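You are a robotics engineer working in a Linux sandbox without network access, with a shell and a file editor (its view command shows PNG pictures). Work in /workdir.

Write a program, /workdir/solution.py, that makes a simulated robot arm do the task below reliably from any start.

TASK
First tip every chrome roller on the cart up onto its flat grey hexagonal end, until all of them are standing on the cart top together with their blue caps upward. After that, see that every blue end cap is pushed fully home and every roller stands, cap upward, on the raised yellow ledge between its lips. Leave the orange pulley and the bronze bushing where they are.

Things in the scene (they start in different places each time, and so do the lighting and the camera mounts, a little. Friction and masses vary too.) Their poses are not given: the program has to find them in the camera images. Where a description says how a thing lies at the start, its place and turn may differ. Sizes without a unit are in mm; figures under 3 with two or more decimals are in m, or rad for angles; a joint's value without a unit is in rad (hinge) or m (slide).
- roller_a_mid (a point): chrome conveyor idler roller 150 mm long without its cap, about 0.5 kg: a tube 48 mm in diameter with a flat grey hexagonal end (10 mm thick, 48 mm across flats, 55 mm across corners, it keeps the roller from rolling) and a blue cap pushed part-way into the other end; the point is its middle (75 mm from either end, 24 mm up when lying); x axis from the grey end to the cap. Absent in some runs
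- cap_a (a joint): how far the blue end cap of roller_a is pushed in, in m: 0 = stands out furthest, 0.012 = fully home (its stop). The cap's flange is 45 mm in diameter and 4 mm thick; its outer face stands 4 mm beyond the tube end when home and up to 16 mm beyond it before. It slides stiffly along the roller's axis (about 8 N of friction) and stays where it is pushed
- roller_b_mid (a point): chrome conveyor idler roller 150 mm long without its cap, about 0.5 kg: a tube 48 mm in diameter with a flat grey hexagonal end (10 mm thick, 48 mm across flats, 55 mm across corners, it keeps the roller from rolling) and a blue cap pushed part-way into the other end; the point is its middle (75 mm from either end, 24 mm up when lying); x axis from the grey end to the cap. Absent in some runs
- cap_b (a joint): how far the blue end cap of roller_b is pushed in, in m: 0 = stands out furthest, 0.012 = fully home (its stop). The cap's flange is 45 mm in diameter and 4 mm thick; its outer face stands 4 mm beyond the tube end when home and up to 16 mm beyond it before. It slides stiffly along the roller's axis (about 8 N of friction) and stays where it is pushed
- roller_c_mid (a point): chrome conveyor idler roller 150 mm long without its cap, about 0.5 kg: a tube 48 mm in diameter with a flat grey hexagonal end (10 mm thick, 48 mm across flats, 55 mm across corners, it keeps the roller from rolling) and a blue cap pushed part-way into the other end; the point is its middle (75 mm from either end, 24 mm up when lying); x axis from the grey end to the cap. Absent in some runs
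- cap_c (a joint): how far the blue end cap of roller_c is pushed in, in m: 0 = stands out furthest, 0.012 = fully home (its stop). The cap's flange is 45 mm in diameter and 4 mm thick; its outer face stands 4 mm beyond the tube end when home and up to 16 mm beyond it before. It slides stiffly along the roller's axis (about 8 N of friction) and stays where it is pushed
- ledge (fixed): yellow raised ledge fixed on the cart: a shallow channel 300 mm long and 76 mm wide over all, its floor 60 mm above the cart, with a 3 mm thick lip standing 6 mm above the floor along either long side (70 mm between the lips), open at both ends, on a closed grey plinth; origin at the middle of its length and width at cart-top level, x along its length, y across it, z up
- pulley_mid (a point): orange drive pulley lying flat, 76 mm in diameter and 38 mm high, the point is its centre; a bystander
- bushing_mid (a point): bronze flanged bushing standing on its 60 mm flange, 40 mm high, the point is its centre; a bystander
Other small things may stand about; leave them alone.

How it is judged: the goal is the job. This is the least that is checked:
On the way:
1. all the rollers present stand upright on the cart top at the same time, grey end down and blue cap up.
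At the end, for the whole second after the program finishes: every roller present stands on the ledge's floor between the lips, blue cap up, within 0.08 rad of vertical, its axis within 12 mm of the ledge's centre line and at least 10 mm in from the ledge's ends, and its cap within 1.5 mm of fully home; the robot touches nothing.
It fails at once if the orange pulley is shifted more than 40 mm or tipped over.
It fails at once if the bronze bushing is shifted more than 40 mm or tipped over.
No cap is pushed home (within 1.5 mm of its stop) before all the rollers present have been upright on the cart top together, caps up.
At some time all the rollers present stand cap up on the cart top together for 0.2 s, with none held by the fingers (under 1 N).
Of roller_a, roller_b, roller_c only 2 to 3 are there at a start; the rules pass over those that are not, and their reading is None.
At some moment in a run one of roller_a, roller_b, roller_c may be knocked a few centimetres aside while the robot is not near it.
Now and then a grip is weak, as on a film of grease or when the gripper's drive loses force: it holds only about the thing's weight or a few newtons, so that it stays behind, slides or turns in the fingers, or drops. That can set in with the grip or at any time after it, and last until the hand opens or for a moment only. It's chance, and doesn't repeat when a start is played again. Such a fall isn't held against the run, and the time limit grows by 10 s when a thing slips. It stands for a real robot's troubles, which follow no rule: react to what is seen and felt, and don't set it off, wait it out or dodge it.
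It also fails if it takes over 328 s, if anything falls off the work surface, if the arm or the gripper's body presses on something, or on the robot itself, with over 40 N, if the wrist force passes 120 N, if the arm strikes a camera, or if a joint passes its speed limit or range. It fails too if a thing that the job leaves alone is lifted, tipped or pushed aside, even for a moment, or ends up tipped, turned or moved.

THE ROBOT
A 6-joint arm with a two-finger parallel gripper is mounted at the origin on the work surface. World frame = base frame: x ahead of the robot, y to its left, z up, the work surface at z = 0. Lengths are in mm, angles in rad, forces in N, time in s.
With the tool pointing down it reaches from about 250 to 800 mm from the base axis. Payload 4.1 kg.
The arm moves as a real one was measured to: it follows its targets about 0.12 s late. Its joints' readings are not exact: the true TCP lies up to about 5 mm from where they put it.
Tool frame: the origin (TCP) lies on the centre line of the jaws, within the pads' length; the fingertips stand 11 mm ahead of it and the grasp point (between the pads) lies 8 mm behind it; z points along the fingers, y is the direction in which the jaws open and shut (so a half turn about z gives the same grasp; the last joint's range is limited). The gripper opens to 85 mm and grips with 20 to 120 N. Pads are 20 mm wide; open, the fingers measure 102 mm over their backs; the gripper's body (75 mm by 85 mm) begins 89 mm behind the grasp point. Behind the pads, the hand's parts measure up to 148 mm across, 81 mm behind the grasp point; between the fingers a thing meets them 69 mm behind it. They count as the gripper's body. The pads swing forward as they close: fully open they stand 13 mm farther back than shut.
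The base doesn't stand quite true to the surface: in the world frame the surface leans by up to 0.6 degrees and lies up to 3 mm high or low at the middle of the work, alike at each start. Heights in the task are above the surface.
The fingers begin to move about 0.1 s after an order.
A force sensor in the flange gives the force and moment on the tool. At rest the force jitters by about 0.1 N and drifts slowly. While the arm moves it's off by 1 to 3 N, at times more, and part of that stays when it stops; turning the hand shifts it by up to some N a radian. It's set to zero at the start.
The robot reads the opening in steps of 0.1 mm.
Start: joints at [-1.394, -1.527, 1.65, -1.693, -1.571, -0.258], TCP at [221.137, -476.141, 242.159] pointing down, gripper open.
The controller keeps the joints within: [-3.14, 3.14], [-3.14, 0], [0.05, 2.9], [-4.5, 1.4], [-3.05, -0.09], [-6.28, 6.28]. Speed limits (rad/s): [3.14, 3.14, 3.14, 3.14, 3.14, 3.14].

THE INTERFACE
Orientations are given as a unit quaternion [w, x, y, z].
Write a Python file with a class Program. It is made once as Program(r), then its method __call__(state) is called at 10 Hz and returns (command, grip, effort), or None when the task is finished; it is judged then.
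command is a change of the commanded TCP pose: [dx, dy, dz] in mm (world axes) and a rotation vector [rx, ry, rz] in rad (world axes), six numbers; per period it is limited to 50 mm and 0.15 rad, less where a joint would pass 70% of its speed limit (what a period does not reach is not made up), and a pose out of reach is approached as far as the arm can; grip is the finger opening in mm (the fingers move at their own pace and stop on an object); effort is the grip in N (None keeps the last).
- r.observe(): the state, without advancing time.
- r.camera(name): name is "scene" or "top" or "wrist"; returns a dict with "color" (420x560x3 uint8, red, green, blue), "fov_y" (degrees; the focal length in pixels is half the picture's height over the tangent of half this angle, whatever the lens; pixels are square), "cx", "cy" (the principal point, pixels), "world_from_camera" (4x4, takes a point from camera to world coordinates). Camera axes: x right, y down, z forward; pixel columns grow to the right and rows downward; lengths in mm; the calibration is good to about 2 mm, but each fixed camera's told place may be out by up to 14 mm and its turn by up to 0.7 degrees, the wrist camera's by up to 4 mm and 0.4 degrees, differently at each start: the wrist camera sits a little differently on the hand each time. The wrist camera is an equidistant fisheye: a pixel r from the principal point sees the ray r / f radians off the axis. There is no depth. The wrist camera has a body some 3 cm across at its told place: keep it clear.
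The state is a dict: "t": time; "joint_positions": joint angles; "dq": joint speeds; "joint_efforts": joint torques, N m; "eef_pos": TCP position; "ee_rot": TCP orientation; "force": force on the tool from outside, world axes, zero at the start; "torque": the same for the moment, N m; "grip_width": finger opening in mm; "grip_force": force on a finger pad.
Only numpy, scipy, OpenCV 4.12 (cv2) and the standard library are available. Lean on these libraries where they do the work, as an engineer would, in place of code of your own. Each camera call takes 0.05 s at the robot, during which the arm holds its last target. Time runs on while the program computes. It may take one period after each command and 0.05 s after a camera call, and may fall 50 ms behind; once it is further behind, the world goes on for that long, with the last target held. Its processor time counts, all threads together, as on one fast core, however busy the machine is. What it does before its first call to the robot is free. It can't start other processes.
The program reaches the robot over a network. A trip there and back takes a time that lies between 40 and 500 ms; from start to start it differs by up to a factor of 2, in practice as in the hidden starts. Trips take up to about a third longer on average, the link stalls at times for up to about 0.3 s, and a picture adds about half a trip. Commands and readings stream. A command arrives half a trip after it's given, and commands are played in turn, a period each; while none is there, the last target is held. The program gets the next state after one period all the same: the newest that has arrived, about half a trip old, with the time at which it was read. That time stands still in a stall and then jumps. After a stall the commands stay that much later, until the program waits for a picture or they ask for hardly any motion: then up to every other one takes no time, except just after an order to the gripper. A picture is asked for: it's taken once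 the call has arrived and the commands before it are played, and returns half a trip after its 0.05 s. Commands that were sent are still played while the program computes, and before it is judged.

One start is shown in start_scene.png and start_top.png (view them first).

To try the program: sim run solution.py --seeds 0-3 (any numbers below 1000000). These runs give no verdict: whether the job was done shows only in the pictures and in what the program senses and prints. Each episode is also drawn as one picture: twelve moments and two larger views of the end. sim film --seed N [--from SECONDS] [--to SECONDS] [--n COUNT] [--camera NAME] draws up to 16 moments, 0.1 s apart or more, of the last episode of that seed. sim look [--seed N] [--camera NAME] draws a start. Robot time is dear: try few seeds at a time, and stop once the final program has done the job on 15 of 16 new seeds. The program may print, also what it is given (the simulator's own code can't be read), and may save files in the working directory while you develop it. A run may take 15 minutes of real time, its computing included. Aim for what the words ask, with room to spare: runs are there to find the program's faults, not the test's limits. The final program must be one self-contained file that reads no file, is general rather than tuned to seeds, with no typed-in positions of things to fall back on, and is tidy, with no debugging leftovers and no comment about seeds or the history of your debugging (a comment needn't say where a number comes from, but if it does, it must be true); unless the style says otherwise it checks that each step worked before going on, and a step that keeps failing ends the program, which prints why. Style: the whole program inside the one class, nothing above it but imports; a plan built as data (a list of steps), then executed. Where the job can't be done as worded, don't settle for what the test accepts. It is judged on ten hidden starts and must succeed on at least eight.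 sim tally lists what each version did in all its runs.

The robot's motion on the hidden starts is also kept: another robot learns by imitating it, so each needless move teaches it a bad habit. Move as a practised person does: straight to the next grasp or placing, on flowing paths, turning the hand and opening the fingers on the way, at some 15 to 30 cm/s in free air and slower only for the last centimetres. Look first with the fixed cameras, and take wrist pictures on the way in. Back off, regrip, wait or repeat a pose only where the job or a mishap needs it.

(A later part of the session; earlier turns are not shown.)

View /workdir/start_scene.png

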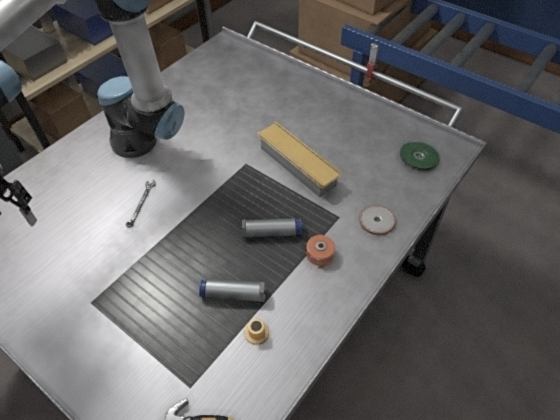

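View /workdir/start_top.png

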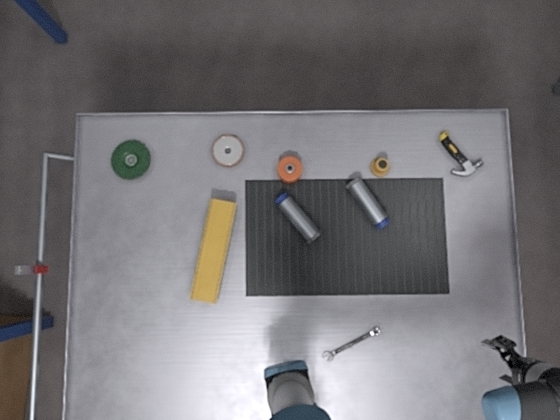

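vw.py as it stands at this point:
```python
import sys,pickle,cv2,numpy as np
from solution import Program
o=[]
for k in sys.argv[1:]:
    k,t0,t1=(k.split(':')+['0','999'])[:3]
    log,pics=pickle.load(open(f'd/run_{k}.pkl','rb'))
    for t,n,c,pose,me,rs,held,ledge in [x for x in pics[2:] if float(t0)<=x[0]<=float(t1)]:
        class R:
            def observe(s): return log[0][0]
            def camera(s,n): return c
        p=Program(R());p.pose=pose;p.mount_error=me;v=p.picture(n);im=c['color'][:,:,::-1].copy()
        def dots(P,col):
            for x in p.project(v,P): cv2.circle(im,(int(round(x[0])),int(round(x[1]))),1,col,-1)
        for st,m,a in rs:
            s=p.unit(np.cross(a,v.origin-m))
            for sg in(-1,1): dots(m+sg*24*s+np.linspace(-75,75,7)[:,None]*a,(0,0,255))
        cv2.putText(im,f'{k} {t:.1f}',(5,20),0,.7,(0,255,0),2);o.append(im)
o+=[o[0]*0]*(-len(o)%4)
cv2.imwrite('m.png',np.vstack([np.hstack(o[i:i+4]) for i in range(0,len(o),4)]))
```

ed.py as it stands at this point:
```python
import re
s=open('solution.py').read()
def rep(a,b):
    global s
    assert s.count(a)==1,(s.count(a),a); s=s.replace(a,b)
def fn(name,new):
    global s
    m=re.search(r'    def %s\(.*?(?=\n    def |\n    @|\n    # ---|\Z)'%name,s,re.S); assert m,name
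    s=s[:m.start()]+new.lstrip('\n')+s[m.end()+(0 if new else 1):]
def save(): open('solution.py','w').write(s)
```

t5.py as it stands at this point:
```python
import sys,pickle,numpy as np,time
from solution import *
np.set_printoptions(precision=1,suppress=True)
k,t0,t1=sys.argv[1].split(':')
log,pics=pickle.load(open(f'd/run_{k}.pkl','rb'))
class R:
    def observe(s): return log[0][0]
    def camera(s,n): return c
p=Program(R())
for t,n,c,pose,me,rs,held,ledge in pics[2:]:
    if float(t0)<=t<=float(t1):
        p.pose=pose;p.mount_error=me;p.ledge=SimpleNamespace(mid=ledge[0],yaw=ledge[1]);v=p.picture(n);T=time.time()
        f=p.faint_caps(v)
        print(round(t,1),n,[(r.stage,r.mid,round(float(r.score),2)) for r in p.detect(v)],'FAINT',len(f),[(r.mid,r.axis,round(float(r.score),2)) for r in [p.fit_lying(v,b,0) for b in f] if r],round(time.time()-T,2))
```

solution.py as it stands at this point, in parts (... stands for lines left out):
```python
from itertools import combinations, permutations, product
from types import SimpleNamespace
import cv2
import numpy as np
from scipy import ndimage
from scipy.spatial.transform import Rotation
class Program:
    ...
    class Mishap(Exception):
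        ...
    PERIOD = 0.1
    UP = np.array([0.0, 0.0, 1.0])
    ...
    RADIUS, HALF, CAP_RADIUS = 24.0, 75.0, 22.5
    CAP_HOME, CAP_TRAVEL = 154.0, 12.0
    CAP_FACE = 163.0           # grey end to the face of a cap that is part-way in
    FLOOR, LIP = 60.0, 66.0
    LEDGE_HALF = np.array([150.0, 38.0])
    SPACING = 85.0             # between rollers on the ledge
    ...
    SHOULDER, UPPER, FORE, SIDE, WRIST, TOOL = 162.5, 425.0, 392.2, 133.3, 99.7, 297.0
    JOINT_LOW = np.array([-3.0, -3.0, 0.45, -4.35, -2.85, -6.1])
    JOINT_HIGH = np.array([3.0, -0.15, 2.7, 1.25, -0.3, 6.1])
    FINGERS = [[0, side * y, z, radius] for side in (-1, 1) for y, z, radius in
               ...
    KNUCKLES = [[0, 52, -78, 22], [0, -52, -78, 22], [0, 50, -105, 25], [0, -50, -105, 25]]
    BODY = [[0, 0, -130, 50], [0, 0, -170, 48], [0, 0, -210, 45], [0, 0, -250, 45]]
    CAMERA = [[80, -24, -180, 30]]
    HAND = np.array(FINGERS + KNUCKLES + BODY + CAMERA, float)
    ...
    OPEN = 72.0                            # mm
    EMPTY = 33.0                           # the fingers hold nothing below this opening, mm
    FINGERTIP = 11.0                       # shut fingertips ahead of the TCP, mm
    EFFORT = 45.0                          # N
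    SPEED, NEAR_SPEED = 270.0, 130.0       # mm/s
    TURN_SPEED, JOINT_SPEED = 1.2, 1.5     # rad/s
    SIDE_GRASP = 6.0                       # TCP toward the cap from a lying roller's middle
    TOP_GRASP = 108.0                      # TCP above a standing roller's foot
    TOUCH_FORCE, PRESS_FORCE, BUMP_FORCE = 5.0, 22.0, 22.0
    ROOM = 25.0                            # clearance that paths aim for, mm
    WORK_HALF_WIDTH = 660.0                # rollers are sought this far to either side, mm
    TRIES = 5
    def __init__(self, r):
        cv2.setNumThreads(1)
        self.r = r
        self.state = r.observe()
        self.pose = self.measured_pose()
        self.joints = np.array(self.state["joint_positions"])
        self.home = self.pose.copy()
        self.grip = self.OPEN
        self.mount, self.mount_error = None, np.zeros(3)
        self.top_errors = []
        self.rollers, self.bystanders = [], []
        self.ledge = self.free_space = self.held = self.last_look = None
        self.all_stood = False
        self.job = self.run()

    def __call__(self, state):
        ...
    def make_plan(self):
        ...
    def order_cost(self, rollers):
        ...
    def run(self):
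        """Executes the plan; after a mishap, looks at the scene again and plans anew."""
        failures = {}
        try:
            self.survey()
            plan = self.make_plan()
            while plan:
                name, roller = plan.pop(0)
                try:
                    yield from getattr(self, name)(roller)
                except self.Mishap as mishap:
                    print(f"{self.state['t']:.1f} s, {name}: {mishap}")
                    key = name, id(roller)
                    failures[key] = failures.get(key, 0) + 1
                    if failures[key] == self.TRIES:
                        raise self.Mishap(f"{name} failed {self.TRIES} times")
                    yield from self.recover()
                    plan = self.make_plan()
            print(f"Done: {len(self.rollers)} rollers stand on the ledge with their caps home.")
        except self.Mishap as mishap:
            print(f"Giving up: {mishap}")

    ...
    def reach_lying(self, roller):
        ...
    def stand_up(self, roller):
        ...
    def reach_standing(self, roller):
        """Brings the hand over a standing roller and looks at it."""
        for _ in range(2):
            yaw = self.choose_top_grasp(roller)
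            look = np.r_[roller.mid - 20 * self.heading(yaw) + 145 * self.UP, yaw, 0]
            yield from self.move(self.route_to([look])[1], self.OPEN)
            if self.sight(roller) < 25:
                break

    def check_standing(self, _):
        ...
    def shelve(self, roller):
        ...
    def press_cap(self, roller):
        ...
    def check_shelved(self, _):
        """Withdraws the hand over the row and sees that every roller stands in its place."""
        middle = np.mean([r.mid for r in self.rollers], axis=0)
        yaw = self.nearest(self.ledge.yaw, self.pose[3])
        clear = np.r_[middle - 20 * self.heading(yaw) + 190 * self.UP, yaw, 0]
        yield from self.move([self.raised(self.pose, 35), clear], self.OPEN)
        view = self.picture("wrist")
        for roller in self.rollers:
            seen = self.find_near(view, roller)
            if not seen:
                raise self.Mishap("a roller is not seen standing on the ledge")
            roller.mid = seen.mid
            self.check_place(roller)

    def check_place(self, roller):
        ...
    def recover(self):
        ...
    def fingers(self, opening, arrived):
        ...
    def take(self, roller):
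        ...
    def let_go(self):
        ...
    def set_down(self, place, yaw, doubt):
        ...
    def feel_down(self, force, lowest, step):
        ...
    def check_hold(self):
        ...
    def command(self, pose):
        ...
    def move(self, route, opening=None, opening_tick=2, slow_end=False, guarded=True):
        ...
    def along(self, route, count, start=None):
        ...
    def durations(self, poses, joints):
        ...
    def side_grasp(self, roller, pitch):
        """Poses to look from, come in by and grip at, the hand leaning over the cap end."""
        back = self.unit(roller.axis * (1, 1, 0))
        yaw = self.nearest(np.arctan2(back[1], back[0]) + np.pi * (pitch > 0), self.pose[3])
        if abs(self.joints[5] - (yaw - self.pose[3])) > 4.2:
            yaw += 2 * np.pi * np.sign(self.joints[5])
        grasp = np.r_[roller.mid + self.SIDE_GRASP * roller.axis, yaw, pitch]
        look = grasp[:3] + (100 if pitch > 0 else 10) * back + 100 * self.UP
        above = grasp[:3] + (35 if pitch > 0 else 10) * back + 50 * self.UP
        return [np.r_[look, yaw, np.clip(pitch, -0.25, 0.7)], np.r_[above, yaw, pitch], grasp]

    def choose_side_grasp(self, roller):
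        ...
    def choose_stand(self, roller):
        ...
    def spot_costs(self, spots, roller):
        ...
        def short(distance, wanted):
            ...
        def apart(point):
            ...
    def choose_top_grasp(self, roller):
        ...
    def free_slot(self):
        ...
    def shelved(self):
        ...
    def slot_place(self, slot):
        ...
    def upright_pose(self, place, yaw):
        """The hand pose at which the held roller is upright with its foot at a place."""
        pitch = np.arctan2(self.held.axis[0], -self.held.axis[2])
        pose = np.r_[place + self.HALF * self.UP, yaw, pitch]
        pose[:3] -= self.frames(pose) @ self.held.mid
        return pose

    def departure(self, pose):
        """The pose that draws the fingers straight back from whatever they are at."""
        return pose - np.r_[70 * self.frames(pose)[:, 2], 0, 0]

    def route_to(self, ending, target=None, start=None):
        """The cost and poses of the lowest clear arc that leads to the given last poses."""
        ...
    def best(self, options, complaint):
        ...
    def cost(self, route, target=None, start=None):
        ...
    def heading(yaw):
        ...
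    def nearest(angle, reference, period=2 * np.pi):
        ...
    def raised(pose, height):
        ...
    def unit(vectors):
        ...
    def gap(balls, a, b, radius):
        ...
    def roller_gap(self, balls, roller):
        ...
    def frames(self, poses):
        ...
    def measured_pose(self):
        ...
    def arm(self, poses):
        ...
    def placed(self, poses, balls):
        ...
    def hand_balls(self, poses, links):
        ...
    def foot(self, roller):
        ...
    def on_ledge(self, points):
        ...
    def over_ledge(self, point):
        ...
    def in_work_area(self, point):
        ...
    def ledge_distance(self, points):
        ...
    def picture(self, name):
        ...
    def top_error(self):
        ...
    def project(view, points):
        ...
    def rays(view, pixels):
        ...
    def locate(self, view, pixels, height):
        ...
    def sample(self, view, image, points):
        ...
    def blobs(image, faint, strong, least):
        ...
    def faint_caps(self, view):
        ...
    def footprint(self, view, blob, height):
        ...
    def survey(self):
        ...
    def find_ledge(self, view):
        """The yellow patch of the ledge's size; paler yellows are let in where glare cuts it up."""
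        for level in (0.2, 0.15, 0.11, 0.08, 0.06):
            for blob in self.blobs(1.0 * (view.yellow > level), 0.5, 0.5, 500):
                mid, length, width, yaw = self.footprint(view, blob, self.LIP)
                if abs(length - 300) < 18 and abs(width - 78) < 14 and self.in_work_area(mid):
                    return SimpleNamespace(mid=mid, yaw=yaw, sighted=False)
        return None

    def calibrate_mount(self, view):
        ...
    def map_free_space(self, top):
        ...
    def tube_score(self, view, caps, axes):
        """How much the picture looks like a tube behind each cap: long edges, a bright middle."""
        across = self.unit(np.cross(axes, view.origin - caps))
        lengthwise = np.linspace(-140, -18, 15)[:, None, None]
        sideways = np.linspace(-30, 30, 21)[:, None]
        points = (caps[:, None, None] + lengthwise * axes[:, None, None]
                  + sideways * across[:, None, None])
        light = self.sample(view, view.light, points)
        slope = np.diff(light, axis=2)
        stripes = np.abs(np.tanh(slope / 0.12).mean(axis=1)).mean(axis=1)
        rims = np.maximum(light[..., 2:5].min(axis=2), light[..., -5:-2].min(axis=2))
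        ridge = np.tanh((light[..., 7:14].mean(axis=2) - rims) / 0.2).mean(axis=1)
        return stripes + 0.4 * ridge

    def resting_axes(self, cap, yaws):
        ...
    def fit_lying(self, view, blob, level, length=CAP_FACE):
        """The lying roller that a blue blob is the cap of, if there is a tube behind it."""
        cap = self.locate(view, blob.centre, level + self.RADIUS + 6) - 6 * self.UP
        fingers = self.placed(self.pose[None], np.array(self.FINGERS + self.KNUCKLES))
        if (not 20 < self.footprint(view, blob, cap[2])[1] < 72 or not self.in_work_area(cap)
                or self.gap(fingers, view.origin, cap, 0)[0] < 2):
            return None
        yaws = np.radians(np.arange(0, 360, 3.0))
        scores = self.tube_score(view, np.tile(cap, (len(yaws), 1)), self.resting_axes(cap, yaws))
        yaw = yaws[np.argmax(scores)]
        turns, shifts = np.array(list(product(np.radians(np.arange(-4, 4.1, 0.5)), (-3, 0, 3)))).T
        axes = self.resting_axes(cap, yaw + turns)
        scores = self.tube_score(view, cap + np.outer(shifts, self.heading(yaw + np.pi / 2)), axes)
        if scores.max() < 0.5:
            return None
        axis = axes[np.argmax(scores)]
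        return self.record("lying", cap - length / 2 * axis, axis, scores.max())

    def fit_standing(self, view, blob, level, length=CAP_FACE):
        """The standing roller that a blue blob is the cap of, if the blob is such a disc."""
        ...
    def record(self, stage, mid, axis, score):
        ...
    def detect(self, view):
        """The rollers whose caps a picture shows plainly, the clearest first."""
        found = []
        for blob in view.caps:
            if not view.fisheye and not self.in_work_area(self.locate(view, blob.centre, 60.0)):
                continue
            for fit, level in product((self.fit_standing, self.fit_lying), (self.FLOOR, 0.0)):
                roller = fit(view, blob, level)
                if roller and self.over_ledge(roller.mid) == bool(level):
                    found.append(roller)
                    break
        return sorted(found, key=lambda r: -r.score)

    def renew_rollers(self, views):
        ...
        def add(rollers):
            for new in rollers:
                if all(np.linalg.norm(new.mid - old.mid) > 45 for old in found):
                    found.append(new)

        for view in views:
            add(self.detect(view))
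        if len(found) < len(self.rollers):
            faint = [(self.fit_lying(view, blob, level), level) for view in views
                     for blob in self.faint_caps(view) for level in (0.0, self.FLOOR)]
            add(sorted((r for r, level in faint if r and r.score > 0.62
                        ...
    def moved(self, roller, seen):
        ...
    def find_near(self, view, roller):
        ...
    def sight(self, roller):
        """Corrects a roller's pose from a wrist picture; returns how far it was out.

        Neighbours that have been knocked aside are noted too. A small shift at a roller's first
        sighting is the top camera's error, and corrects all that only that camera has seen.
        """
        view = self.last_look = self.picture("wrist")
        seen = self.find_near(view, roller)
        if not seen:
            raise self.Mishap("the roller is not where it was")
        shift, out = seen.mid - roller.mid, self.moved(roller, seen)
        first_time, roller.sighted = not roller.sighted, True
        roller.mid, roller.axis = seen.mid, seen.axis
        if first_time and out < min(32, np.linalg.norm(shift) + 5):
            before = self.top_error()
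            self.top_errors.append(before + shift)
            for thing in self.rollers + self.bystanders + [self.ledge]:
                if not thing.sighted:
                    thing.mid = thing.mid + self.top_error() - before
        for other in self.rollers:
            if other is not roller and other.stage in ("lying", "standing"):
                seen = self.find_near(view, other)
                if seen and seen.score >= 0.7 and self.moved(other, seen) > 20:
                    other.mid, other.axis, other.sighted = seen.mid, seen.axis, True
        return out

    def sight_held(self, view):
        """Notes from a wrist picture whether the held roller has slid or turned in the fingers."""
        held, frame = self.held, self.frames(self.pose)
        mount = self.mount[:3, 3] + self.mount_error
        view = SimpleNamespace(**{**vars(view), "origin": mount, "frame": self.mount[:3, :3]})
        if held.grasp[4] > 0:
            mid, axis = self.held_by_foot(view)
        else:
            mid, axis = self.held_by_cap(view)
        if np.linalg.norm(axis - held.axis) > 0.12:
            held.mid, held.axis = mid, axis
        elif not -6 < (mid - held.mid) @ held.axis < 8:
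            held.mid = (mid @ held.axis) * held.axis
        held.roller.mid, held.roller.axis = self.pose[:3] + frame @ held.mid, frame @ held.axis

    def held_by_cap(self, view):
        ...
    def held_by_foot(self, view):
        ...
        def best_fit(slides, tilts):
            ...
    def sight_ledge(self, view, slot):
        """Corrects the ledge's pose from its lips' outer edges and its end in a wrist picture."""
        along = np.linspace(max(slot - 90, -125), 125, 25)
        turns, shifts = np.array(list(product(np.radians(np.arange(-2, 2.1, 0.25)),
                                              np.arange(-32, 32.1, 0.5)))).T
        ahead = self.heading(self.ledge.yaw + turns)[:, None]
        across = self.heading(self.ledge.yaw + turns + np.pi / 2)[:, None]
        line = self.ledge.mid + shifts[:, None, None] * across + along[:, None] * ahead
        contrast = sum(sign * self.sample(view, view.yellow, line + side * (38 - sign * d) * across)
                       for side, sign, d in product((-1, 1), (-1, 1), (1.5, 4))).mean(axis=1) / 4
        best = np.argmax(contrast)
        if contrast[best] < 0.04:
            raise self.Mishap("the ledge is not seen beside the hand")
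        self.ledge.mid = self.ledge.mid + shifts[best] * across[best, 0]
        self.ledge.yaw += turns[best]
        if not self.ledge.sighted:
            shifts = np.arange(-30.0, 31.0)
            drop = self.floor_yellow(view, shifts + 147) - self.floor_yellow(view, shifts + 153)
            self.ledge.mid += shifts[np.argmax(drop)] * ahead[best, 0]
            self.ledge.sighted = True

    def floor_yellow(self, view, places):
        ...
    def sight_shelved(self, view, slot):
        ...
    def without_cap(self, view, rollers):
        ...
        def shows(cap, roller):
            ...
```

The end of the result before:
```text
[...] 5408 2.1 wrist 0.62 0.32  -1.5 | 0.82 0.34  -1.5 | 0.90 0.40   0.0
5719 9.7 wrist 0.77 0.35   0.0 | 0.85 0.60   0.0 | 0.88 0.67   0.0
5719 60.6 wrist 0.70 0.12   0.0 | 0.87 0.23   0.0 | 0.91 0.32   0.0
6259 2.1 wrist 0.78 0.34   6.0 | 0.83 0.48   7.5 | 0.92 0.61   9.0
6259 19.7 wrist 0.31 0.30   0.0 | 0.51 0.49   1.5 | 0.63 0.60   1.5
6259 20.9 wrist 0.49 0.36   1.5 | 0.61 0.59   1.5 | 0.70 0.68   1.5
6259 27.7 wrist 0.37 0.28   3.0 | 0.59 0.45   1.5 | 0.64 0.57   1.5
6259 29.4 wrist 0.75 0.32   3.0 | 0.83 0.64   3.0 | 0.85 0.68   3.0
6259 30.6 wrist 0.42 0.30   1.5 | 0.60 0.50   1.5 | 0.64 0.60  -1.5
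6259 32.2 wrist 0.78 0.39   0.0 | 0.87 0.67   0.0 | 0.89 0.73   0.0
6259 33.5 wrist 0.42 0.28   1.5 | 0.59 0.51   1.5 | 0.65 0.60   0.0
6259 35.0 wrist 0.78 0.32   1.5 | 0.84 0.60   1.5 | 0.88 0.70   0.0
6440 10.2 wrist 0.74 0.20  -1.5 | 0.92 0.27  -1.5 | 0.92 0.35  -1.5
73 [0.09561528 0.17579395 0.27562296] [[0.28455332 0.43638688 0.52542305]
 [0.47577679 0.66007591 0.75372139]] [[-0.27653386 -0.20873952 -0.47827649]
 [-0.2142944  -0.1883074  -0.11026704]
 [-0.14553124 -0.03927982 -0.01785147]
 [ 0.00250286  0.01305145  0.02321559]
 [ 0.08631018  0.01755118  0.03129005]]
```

```bash
cd /workdir; python3 vw.py 2147:1:2 2147:9:15 2936:10:11 4509:2:3 6259:2:3 2147:29:30
```

View /workdir/m.png

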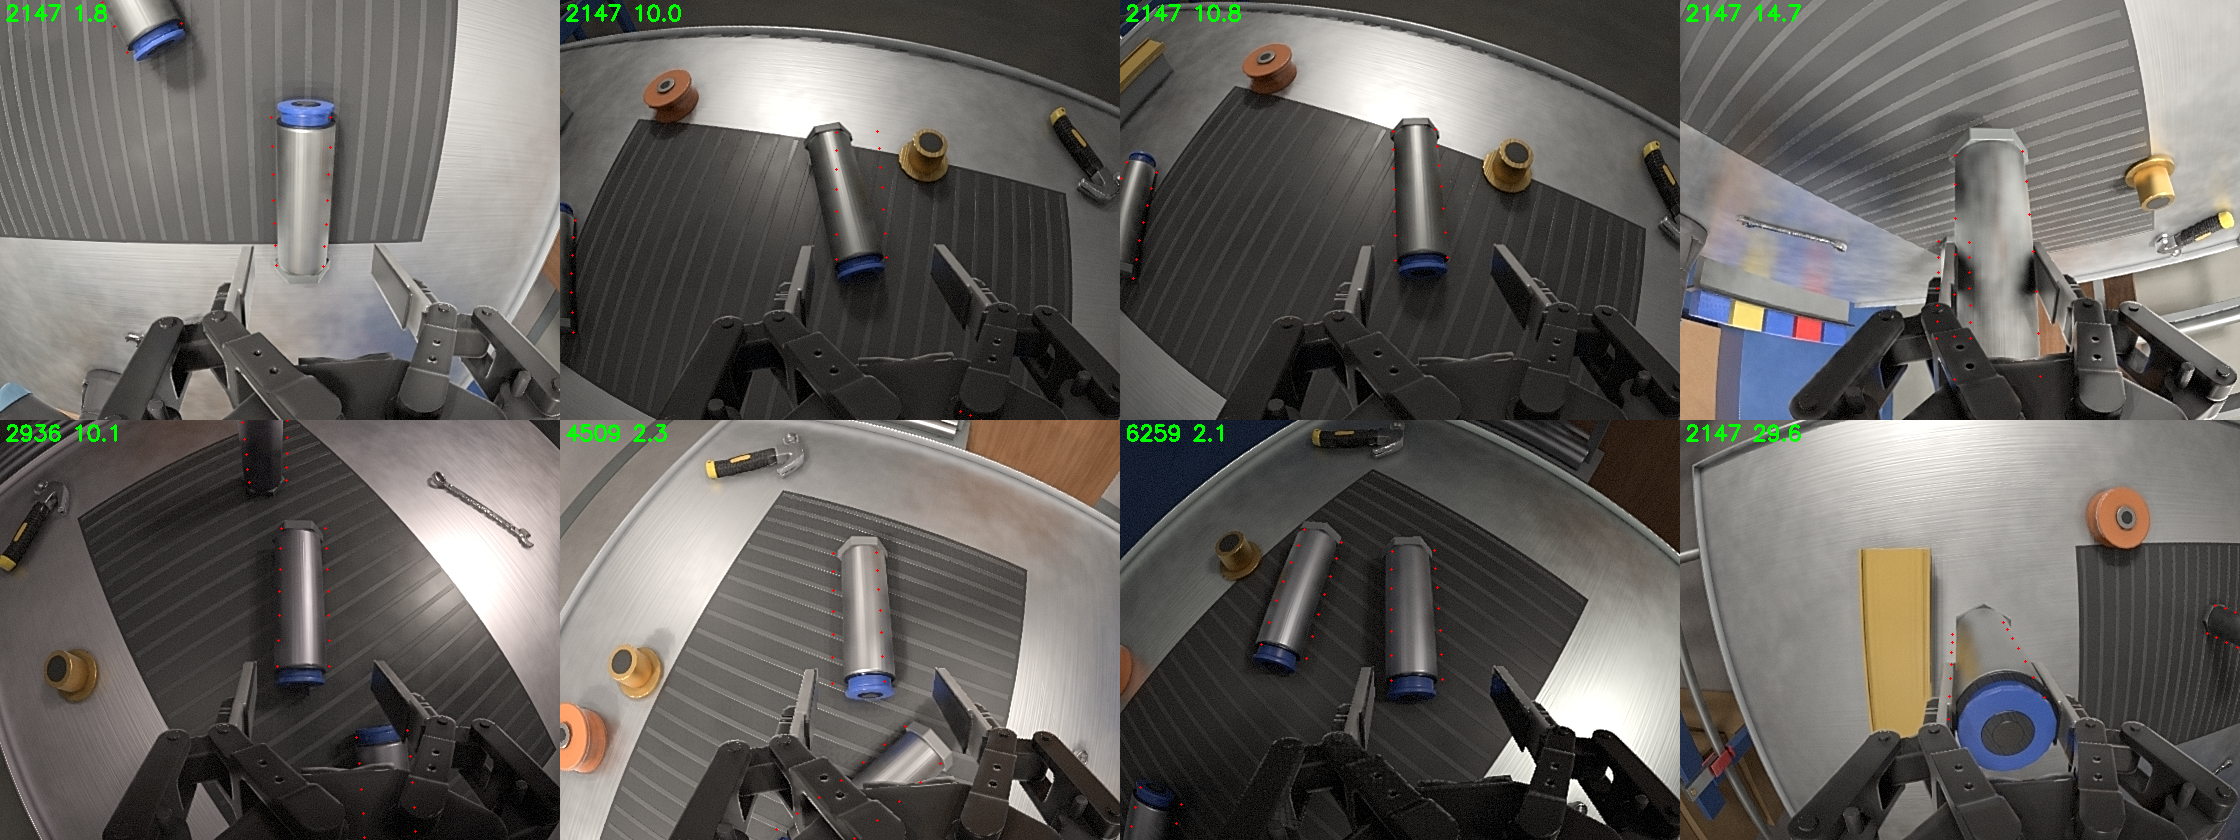

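```bash
cd /workdir; cat > e4.py <<'E'
from ed import *
rep("stripes = np.abs(np.tanh(slope / 0.12).mean(axis=1)).mean(axis=1)","""stripes = np.abs(np.tanh(slope / 0.05).mean(axis=1)).mean(axis=1)
        edges = np.abs(np.tanh(slope / 0.1).reshape(len(axes), 3, 5, -1).mean(axis=2))
        sides = np.minimum(edges[..., :4].max(axis=2), edges[..., -4:].max(axis=2)).mean(axis=1)""")
rep("return stripes + 0.4 * ridge","return 0.5 * stripes + 0.5 * sides + 0.2 * ridge")
rep("""        if (not 20 < self.footprint(view, blob, cap[2])[1] < 72 or not""","""        _, longest, shortest, flange_yaw = self.footprint(view, blob, cap[2])
        if (not 20 < longest < 72 or not""")
rep("        yaw = yaws[np.argmax(scores)]\n","        yaw = yaws[np.argmax(scores - 0.6 * (1 - shortest / longest) * np.cos(yaws - flange_yaw) ** 2)]\n")
rep("""        if scores.max() < 0.5:
            return None
        axis = axes[np.argmax(scores)]
""","""        axis = axes[np.argmax(scores)]
        in_view = np.all(np.abs(self.project(view, cap - 130 * axis) - view.centre) < view.centre)
        if scores.max() < 0.35 or not in_view:
            return None
""")
rep("if roller and self.over_ledge(roller.mid) == bool(level):","if roller and roller.score > 0.5 and self.over_ledge(roller.mid) == bool(level):")
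rep("r.score > 0.62","r.score > 0.68")
rep("if seen and seen.score >= 0.7 and self.moved(other, seen) > 20:","if seen and seen.score >= 0.7 and np.linalg.norm(seen.mid - other.mid) > 20:")
rep("held.axis) > 0.12","held.axis) > 0.17")
# ledge heading only from the longest view
rep("""        turns, shifts = np.array(list(product(np.radians(np.arange(-2, 2.1, 0.25)),
                                              np.arange(-32, 32.1, 0.5)))).T""","""        turns = np.radians(np.arange(-2, 2.1, 0.25)) if np.ptp(along) > self.ledge.seen else [0.0]
        turns, shifts = np.array(list(product(turns, np.arange(-32, 32.1, 0.5)))).T""")
rep("        self.ledge.yaw += turns[best]\n","        self.ledge.yaw += turns[best]\n        self.ledge.seen = max(self.ledge.seen, np.ptp(along))\n")
rep("yaw=yaw, sighted=False","yaw=yaw, sighted=False, seen=0.0")
# vary the viewpoint after failures
rep("        self.all_stood = False\n","        self.all_stood = False\n        self.view_shift = 0.0\n")
rep("""                try:
                    yield from getattr""","""                key = name, id(roller)
                self.view_shift = self.VIEW_SHIFTS[failures.get(key, 0)]
                try:
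                    yield from getattr""")
rep("                    key = name, id(roller)\n                    failures","                    failures")
rep("    TRIES = 5\n","    VIEW_SHIFTS = (0.0, 15.0, 50.0, -25.0, 70.0)  # each try of a step looks from a new place, mm\n    TRIES = len(VIEW_SHIFTS)\n")
rep("look = np.r_[roller.mid - 20 * self.heading(yaw) + 145 * self.UP, yaw, 0]","look = self.view_over(roller.mid, 145, yaw)")
rep("clear = np.r_[middle - 20 * self.heading(yaw) + 190 * self.UP, yaw, 0]","clear = self.view_over(middle, 190, yaw)")
rep("    def departure(",'''    def view_over(self, point, height, yaw):
        """An upright pose from which the camera sees a point clear of the fingers."""
        behind = (20 + self.view_shift) * self.heading(yaw)
        return np.r_[point - behind + (height + abs(self.view_shift)) * self.UP, yaw, 0]

    def departure(''')
rep("(100 if pitch > 0 else 10) * back + 100 * self.UP","(100 if pitch > 0 else 10) * back + (100 + abs(self.view_shift)) * self.UP")
save()
E
python3 e4.py; python3 off.py >o.txt; awk -F'[][]' '{n=split($4,a,",");printf "%d ",n}' o.txt; echo; awk -F'[][]' '{print $4}' o.txt | tr -d ' ' | tr ',' '\n' | sort -n | head -4; python3 t5.py 6259:19:31; python3 t5.py 5719:55:61; cat solution.py tail.py > dev.py; sim run dev.py --seeds 8-13 > o1.txt; grep -v -e 'mount' -e drawn -e 'feel 22' -e cpu -e printed o1.txt | cut -c1-150
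```

```text
3 2 3 3 3 2 2 3 3 3 3 3 3 3 3 2 3 3 3 2 2 2 2 3 3 3 3 3 3 2 3 2 2 2 2 2 2 3 2 3 3 2 2 2 3 2 2 3 3 2 3 2 2 3 3 3 2 3 3 3 1 
0.75
0.77
0.78
0.8
19.7 wrist [('lying', array([572.4, 165.8,  24. ]), 0.54)] FAINT 11 [(array([338.2, 354.4,  24. ]), array([ 0.4, -0.9,  0. ]), 0.4), (array([180.2, 339.9,  24. ]), array([0.8, 0.6, 0. ]), 0.45)] 0.06
20.9 wrist [('lying', array([570.6, 165.6,  24. ]), 0.66)] FAINT 10 [] 0.08
20.9 top [('standing', array([ 500.8, -327.9,   75. ]), 0.7)] FAINT 13 [(array([ 599.2, -143.1,   24. ]), array([-1., -0.,  0.]), 0.45), (array([433.7,  83.4,  24. ]), array([0.6, 0.8, 0. ]), 0.46), (array([411. , -39.2,  24. ]), array([0., 1., 0.]), 0.35)] 0.04
24.2 top [('lying', array([569.6, 157.6,  24. ]), 0.86), ('standing', array([ 502., -328.,   75.]), 0.7), ('standing', array([ 469.3, -172.6,   75. ]), 0.7)] FAINT 9 [] 0.03
27.7 wrist [('lying', array([564.5, 164.5,  24. ]), 0.62)] FAINT 9 [] 0.04
29.4 wrist [('lying', array([568.1, 164.4,  24. ]), 0.87), ('standing', array([ 471.7, -167.8,   75. ]), 0.7)] FAINT 8 [] 0.05
29.4 top [('standing', array([ 500.8, -329.3,   75. ]), 0.7)] FAINT 10 [(array([ 556.9, -141.5,   24. ]), array([ 0.5, -0.9,  0. ]), 0.4), (array([521.5,  30.8,  24. ]), array([0.7, 0.7, 0. ]), 0.47)] 0.03
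30.6 wrist [('lying', array([567.4, 166. ,  24. ]), 0.62)] FAINT 9 [] 0.04
57.9 wrist [('shelved', array([534.5, 263.3, 135. ]), 0.7), ('shelved', array([454.4, 259.9, 135. ]), 0.7)] FAINT 7 [(array([598.7, 401.9,  24. ]), array([-0.1,  1. ,  0. ]), 1.03)] 0.03
58.5 wrist [('shelved', array([534.2, 263.4, 135. ]), 0.7), ('shelved', array([454.4, 259.6, 135. ]), 0.7)] FAINT 8 [(array([598.9, 401.8,  24. ]), array([-0.1,  1. ,  0. ]), 1.05)] 0.03
58.5 top [] FAINT 8 [(array([497.5, 219.5,  94.6]), array([ 0.1, -0.5, -0.9]), 0.48), (array([399.6, 399.5,  24. ]), array([-0.6,  0.8,  0. ]), 0.43), (array([319.5, 410.5,  24. ]), array([ 0., -1.,  0.]), 0.46)] 0.04
60.6 wrist [('lying', array([601.3, 390.2,  24. ]), 0.89)] FAINT 3 [] 0.04
seed 8: ran (64.56 s)
  peaks (forces smoothed over 0.04 s; joint_speed as a share of its limit): {'wrist_N': 40.68, 'joint_speed': 0.48}
    2.1 sight lying [ 521.5 -303.6   24. ] [3.2 4.5 0. ] 5.5 [-50.5  40.1]
    6.2 byfoot slide -1.0 tilt 0.02
    8.5 feel 5.0 from 91.0 to 77.4 in 1.3s [-3.3 -4.  27. ] [ 481.5 -303.6] [-84.9 -49.9]
    11.3 sight lying [ 630.6 -249.1   24. ] [0.2 1.  0. ] 1.7 [-60.5  40.1]
    15.4 byfoot slide -2.0 tilt -0.02
    17.2 feel 5.0 from 91.0 to 79.9 in 1.1s [10.1  2.8 17.3] [ 490.6 -129.1] [  7.8 -49.9]
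    19.4 sight lying [574.2 166.5  24. ] [12.8 71.5  0. ] 76.5 [-65.  -14.3]
    20.4 sight lying [571.8 167.1  24. ] [-2.4  0.6  0. ] 5.1 [-68.  -14.3]
    24.0 bycap slide -2.7 tilt -0.02
    25.4 feel 5.0 from 91.0 to 86.5 in 0.7s [-6.1  2.7 19.9] [551.8 187.1] [-66.   49.9]
    27.4 sight standing [549.9 185.4  75. ] [-1.9 -1.6  0. ] 2.5 [-36.   0.]
    30.9 bycap slide -1.0 tilt 0.00
    30.9 ledge [-2.8  6.2  0. ] -0.50
    33.0 feel 5.0 from 181.0 to 171.2 in 1.0s [ 5.3 -1.8 13.7] [470.5 483.7] [7.6 0. ]
    38.9 sight standing [ 492.4 -129.8   75. ] [ 1.7 -0.7  0. ] 1.9 [-22.2   0. ]
    43.4 bycap slide -1.1 tilt 0.00
    43.4 ledge [ 0.1 -1.   0. ] 0.25
    45.5 feel 5.0 from 181.0 to 173.7 in 0.8s [ 4.9 -3.5 18.2] [390.3 472. ] [7.8 0. ]
    52.0 sight standing [ 484.  -303.8   75. ] [ 2.5 -0.2  0. ] 2.5 [5.1 0. ]
    57.0 bycap slide -2.6 tilt 0.00
    57.0 ledge [0. 0. 0.] 0.50
    59.1 feel 5.0 from 181.0 to 174.4 in 0.8s [ 4.6 -4.9 28.2] [310.2 460.3] [8.3 0. ]
    63.1 place [ 2.9 -1. ]
    63.1 place [-79.6  -1.3]
    63.1 place [85.  -1.1]
    Done: 3 rollers stand on the ledge with their caps home.
    log 6259
seed 9: ran (64.53 s, 0.06 s of it while the program computed)
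  peaks (forces smoothed over 0.04 s; joint_speed as a share of its limit): {'wrist_N': 44.6, 'joint_speed': 0.42}
    2.0 sight lying [ 427.7 -217.    24. ] [-9.7 -7.8  0. ] 13.1 [-108.5  -14.3]
    5.6 bycap slide -4.6 tilt 0.02
    7.1 feel 5.0 from 91.0 to 84.0 in 0.8s [-5.8  1.9 19.2] [ 427.7 -217. ] [-108.    49.9]
    9.7 sight lying [ 569.1 -254.3   24. ] [-1.5  3.2  0. ] 4.9 [-51.5 -14.3]
    13.4 bycap slide -2.5 tilt -0.03
    15.0 feel 5.0 from 91.0 to 83.6 in 0.8s [-4.2  2.1 13.7] [ 569.1 -274.3] [-86.9  49.9]
    17.0 sight lying [624.   15.1  24. ] [0.2 0.2 0. ] 2.2 [-104.   -14.3]
    20.8 bycap slide -1.0 tilt -0.03
    22.1 feel 5.0 from 91.0 to 88.5 in 0.5s [-6.   2.8 17.2] [584.   55.1] [-68.1  49.9]
    24.0 sight standing [583.   52.1  75. ] [-1.  -3.1  0. ] 3.2 [-38.1   0. ]
    27.2 bycap slide -6.0 tilt 0.00
    27.2 ledge [-2.3  1.7  0. ] 0.00
    29.7 feel 5.0 from 187.0 to 170.6 in 1.4s [-9.   0.9 23.4] [545.3 297.9] [7.7 0. ]
    35.2 sight standing [ 425.4 -221.    75. ] [-2.3 -3.9  0. ] 4.6 [-18.   0.]
    39.2 bycap slide -8.2 tilt 0.00
    39.2 ledge [ 0.1 -0.5  0. ] 0.50
    41.9 feel 5.0 from 189.2 to 172.8 in 1.5s [-12.2  -1.7  37.2] [468.1 287. ] [8.2 0. ]
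    47.7 sight standing [ 568.8 -278.    75. ] [-0.4 -3.7  0. ] 3.7 [3.1 0. ]
    52.1 bycap slide -6.2 tilt 0.00
    52.1 ledge [-0.1  0.5  0. ] 0.25
    54.4 feel 5.0 from 187.2 to 172.1 in 1.3s [-9.9 -0.6 29.7] [388.8 275.8] [8.5 0. ]
    58.3 s, check_shelved: a roller is not seen standing on the ledge
    59.1 renew False [('done', array([547.2, 298.3, 135. ])), ('done', array([468.7, 285.2, 135. ])), ('done', array([388.8, 275.8, 135. ]))]
    63.0 renew False [('done', array([547.2, 298.3, 135. ])), ('done', array([468.7, 285.2, 135. ])), ('done', array([388.8, 275.8, 135. ]))]
    Giving up: a roller can no longer be found
    log 4624
seed 10: ran (65.92 s)
  peaks (forces smoothed over 0.04 s; joint_speed as a share of its limit): {'wrist_N': 33.52, 'joint_speed': 0.47}
    1.9 sight lying [ 503.4 -413.3   24. ] [ 3.5 -6.5  0. ] 10.7 [ -1.  -14.3]
    5.5 bycap slide -3.4 tilt 0.05
    7.8 feel 5.0 from 91.0 to 78.6 in 1.2s [ 2.4  1.1 12.2] [ 503.4 -413.3] [-3.5 49.9]
    10.9 sight lying [ 559.8 -234.5   24. ] [1.3 0.1 0. ] 4.6 [-109.    40.1]
    15.0 byfoot slide 1.0 tilt 0.00
    16.9 feel 5.0 from 91.0 to 79.4 in 1.1s [ 0.8  2.3 13.6] [ 559.8 -254.5] [-180.3  -49.9]
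    19.7 sight lying [451.6 -36.2  24. ] [-8.1 -5.7  0. ] 17.1 [-217.5   40.1]
    23.4 byfoot slide 1.9 tilt 0.02
    25.0 feel 5.0 from 91.0 to 84.2 in 0.8s [ 0.4  1.8 25. ] [451.6 -36.2] [-246.4  -49.9]
    27.1 sight standing [452.7 -40.   75. ] [ 1.1 -3.8  0. ] 3.9 [-216.4    0. ]
    31.0 bycap slide 0.2 tilt 0.00
    31.0 ledge [-3.9  7.7  0. ] 1.75
    32.9 feel 5.0 from 181.0 to 172.9 in 0.8s [-0.  -2.1 12. ] [482.1 406.8] [-188.5    0. ]
    39.1 sight standing [ 594.4 -261.6   75. ] [34.6 -7.1  0. ] 35.4 [-210.3    0. ]
    39.9 sight standing [ 594.8 -261.9   75. ] [ 0.3 -0.3  0. ] 0.4 [-210.3    0. ]
    44.5 bycap slide -1.1 tilt 0.00
    44.5 ledge [-0.2 -1.   0. ] -0.75
    46.4 feel 5.0 from 181.0 to 173.9 in 0.7s [-0.  -2.2 13. ] [561. 394.] [-189.3    0. ]
    53.2 sight standing [ 508.5 -413.9   75. ] [ 5.1 -0.7  0. ] 5.1 [-213.5    0. ]
    58.5 bycap slide -2.1 tilt 0.00
    58.5 ledge [-0.1 -0.5  0. ] -0.25
    60.5 feel 5.0 from 181.0 to 175.3 in 0.8s [-2.8 -2.3 22.3] [640.8 380.1] [-189.5    0. ]
    64.5 place [4.2 0.8]
    64.5 place [-78.   1.]
    64.5 place [85.   1.6]
    Done: 3 rollers stand on the ledge with their caps home.
    log 6822
seed 11: ran (64.57 s, 0.05 s of it while the program computed)
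  peaks (forces smoothed over 0.04 s; joint_speed as a share of its limit): {'wrist_N': 36.11, 'joint_speed': 0.47}
    1.8 sight lying [ 515.3 -463.7   24. ] [13.8  2.4  0. ] 17.9 [-121.   -14.3]
    5.4 bycap slide -4.5 tilt 0.05
    7.4 feel 5.0 from 91.0 to 79.7 in 1.1s [-0.5  7.8 11.8] [ 475.3 -443.7] [-118.    49.9]
    9.5 sight lying [ 449.  -223.8   24. ] [ 3.4 -4.2  0. ] 6.1 [-66.   40.1]
    13.4 byfoot slide 5.2 tilt -0.04
    15.3 feel 5.0 from 91.0 to 78.7 in 1.2s [-0.6 -8.  27.2] [ 449.  -223.8] [-65.5 -49.9]
    18.8 sight lying [449.9 156.2  24. ] [ 4.5 -1.2  0. ] 6.0 [75.  40.1]
    22.4 byfoot slide -3.2 tilt -0.04
    24.0 feel 5.0 from 91.0 to 85.3 in 0.8s [-5.1  9.2 35.3] [449.9 156.2] [ 74.  -49.9]
    26.1 sight standing [449.1 152.7  75. ] [-0.8 -3.5  0. ] 3.6 [44.  0.]
    29.6 bycap slide -0.7 tilt 0.00
    29.6 ledge [3.6 2.2 0. ] 0.25
    31.5 feel 5.0 from 181.0 to 174.3 in 0.8s [-2.5 -2.5 20.4] [557.2 406.5] [-13.3   0. ]
    37.4 sight standing [ 448.6 -227.6   75. ] [-0.4 -3.8  0. ] 3.8 [-35.5   0. ]
    41.9 bycap slide -1.8 tilt 0.00
    41.9 ledge [0.1 0.5 0. ] 0.00
    43.9 feel 5.0 from 181.0 to 174.2 in 0.8s [-2.9 -3.  23.7] [479.4 425.4] [-13.3   0. ]
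    51.0 sight standing [ 515.6 -439.    75. ] [40.3  4.7  0. ] 40.6 [-28.   0.]
    51.8 sight standing [ 517.4 -438.5   75. ] [1.9 0.4 0. ] 1.9 [-28.   0.]
    57.3 bycap slide -3.3 tilt 0.00
    57.3 ledge [0.1 0.5 0. ] 0.25
    59.3 feel 5.0 from 181.0 to 175.1 in 0.7s [-2.1 -4.  21.7] [399.7 444.4] [-13.   0.]
    63.1 place [ 3.3 -2.9]
    63.1 place [-79.9  -3.1]
    63.1 place [86.4 -4.1]
    Done: 3 rollers stand on the ledge with their caps home.
    log 3340
seed 12: ran (67.43 s, 0.07 s of it while the program computed)
  peaks (forces smoothed over 0.04 s; joint_speed as a share of its limit): {'wrist_N': 40.02, 'joint_speed': 0.47}
    2.5 sight lying [ 579.7 -333.2   24. ] [  9.9 -16.3   0. ] 20.4 [-102.    40.1]
    6.4 byfoot slide -2.1 tilt 0.02
    8.4 feel 5.0 from 91.0 to 78.7 in 1.1s [-3.7  4.2 12.6] [ 519.7 -413.2] [-135.4  -49.9]
    11.8 sight lying [ 457. -154.   24.] [-14.3   4.9   0. ] 17.1 [-269.5   40.1]
    15.4 byfoot slide -1.0 tilt -0.02
    17.1 feel 5.0 from 91.0 to 82.7 in 0.9s [-0.3  4.4 23.8] [ 437. -174.] [-268.   -49.9]
    20.9 sight lying [624.3  19.2  24. ] [67.9 10.9  0. ] 68.8 [-84.  -14.3]
    21.7 sight lying [626.3  19.7  24. ] [2.  0.5 0. ] 3.4 [-84.  -14.3]
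    25.3 bycap slide -4.7 tilt -0.03
    26.6 feel 5.0 from 91.0 to 87.3 in 0.6s [-5.4  1.1 16.1] [606.3  19.7] [-85.   49.9]
    28.5 sight standing [605.6  17.8  75. ] [-0.7 -1.9  0. ] 2.0 [-55.   0.]
    32.2 bycap slide 3.8 tilt 0.00
    32.2 ledge [0.2 7.6 0. ] 0.25
    34.5 feel 5.0 from 181.0 to 171.6 in 1.1s [-5.2 -6.5 22.8] [495.8 413.5] [-9.1  0. ]
    40.9 sight standing [ 438.7 -176.    75. ] [ 1.7 -2.1  0. ] 2.7 [2. 0.]
    45.5 bycap slide 1.4 tilt 0.00
    45.5 ledge [0.1 0.5 0. ] 0.50
    47.4 feel 5.0 from 181.0 to 173.9 in 0.8s [-5.7 -8.  29.5] [415.9 426.8] [-8.6  0. ]
    54.3 sight standing [ 520.2 -411.3   75. ] [0.5 1.9 0. ] 1.9 [14.6  0. ]
    59.8 bycap slide 2.3 tilt 0.00
    59.8 ledge [0. 0. 0.] -0.25
    61.6 feel 5.0 from 181.0 to 175.0 in 0.7s [-4.1 -7.9 23.8] [336.8 439. ] [-8.8  0. ]
    65.9 place [-78.3  -2.5]
    65.9 place [85.8 -0.8]
    65.9 place [ 3.1 -1.5]
    Done: 3 rollers stand on the ledge with their caps home.
    log 4620
seed 13: ran (65.61 s)
  peaks (forces smoothed over 0.04 s; joint_speed as a share of its limit): {'wrist_N': 44.06, 'joint_speed': 0.46}
    2.3 sight lying [ 562.5 -359.4   24. ] [ -8.9 -12.2   0. ] 15.8 [-97.5  40.1]
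    6.2 byfoot slide 2.2 tilt -0.06
    8.0 feel 5.0 from 91.0 to 80.8 in 1.2s [-6.7  2.9 26.8] [ 542.5 -359.4] [-132.4  -49.9]
    10.3 sight lying [ 530.5 -190.2   24. ] [ 0.  -2.1  0. ] 2.1 [-161.   -14.3]
    14.3 bycap slide -2.0 tilt -0.03
    16.2 feel 5.0 from 91.0 to 82.1 in 1.0s [-2.9  9.3 17.7] [ 450.5 -210.2] [-92.2  49.9]
    17.9 sight lying [478.7 -48.   24. ] [-0.5  0.9  0. ] 1.7 [-50.   40.1]
    21.9 byfoot slide -0.2 tilt 0.04
    24.4 feel 5.0 from 91.0 to 79.5 in 1.5s [ 7.8 -9.9 39.5] [478.7 -48. ] [-50.5 -49.9]
    26.5 sight standing [481.9 -49.7  75. ] [ 3.2 -1.7  0. ] 3.6 [-20.5   0. ]
    30.0 bycap slide -6.7 tilt 0.00
    30.0 ledge [0.4 3.5 0. ] -0.25
    32.2 feel 5.0 from 187.7 to 174.9 in 1.2s [-3.9 -6.3 21.8] [605.7 248.9] [-6.6  0. ]
    37.6 sight standing [ 450.5 -212.6   75. ] [ 0.  -2.4  0. ] 2.4 [-2.2  0. ]
    41.6 bycap slide -5.0 tilt 0.00
    41.6 ledge [0. 0. 0.] 0.00
    43.4 feel 5.0 from 181.0 to 176.4 in 0.6s [-2.9 -6.1 16.9] [525.2 258.2] [-6.6  0. ]
    49.3 sight standing [ 541.8 -359.8   75. ] [-0.6 -0.4  0. ] 0.7 [17.6  0. ]
    53.9 bycap slide -1.4 tilt 0.00
    53.9 ledge [0.1 0.5 0. ] 0.00
    55.8 feel 5.0 from 181.0 to 173.2 in 0.8s [-4.7 -7.1 22.3] [444.8 268. ] [-6.6  0. ]
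    59.7 place [ 2.6 -2.5]
    59.7 s, check_shelved: a roller is not seen standing on the ledge
    60.3 renew False [('done', array([523.6, 256.4, 135. ])), ('done', array([605.6, 248.7, 135. ])), ('done', array([444.8, 268. , 135. ]))]
    64.2 renew False [('done', array([523.6, 256.4, 135. ])), ('done', array([605.6, 248.7, 135. ])), ('done', array([444.8, 268. , 135. ]))]
    Giving up: a roller can no longer be found
    log 6497
6 run
```

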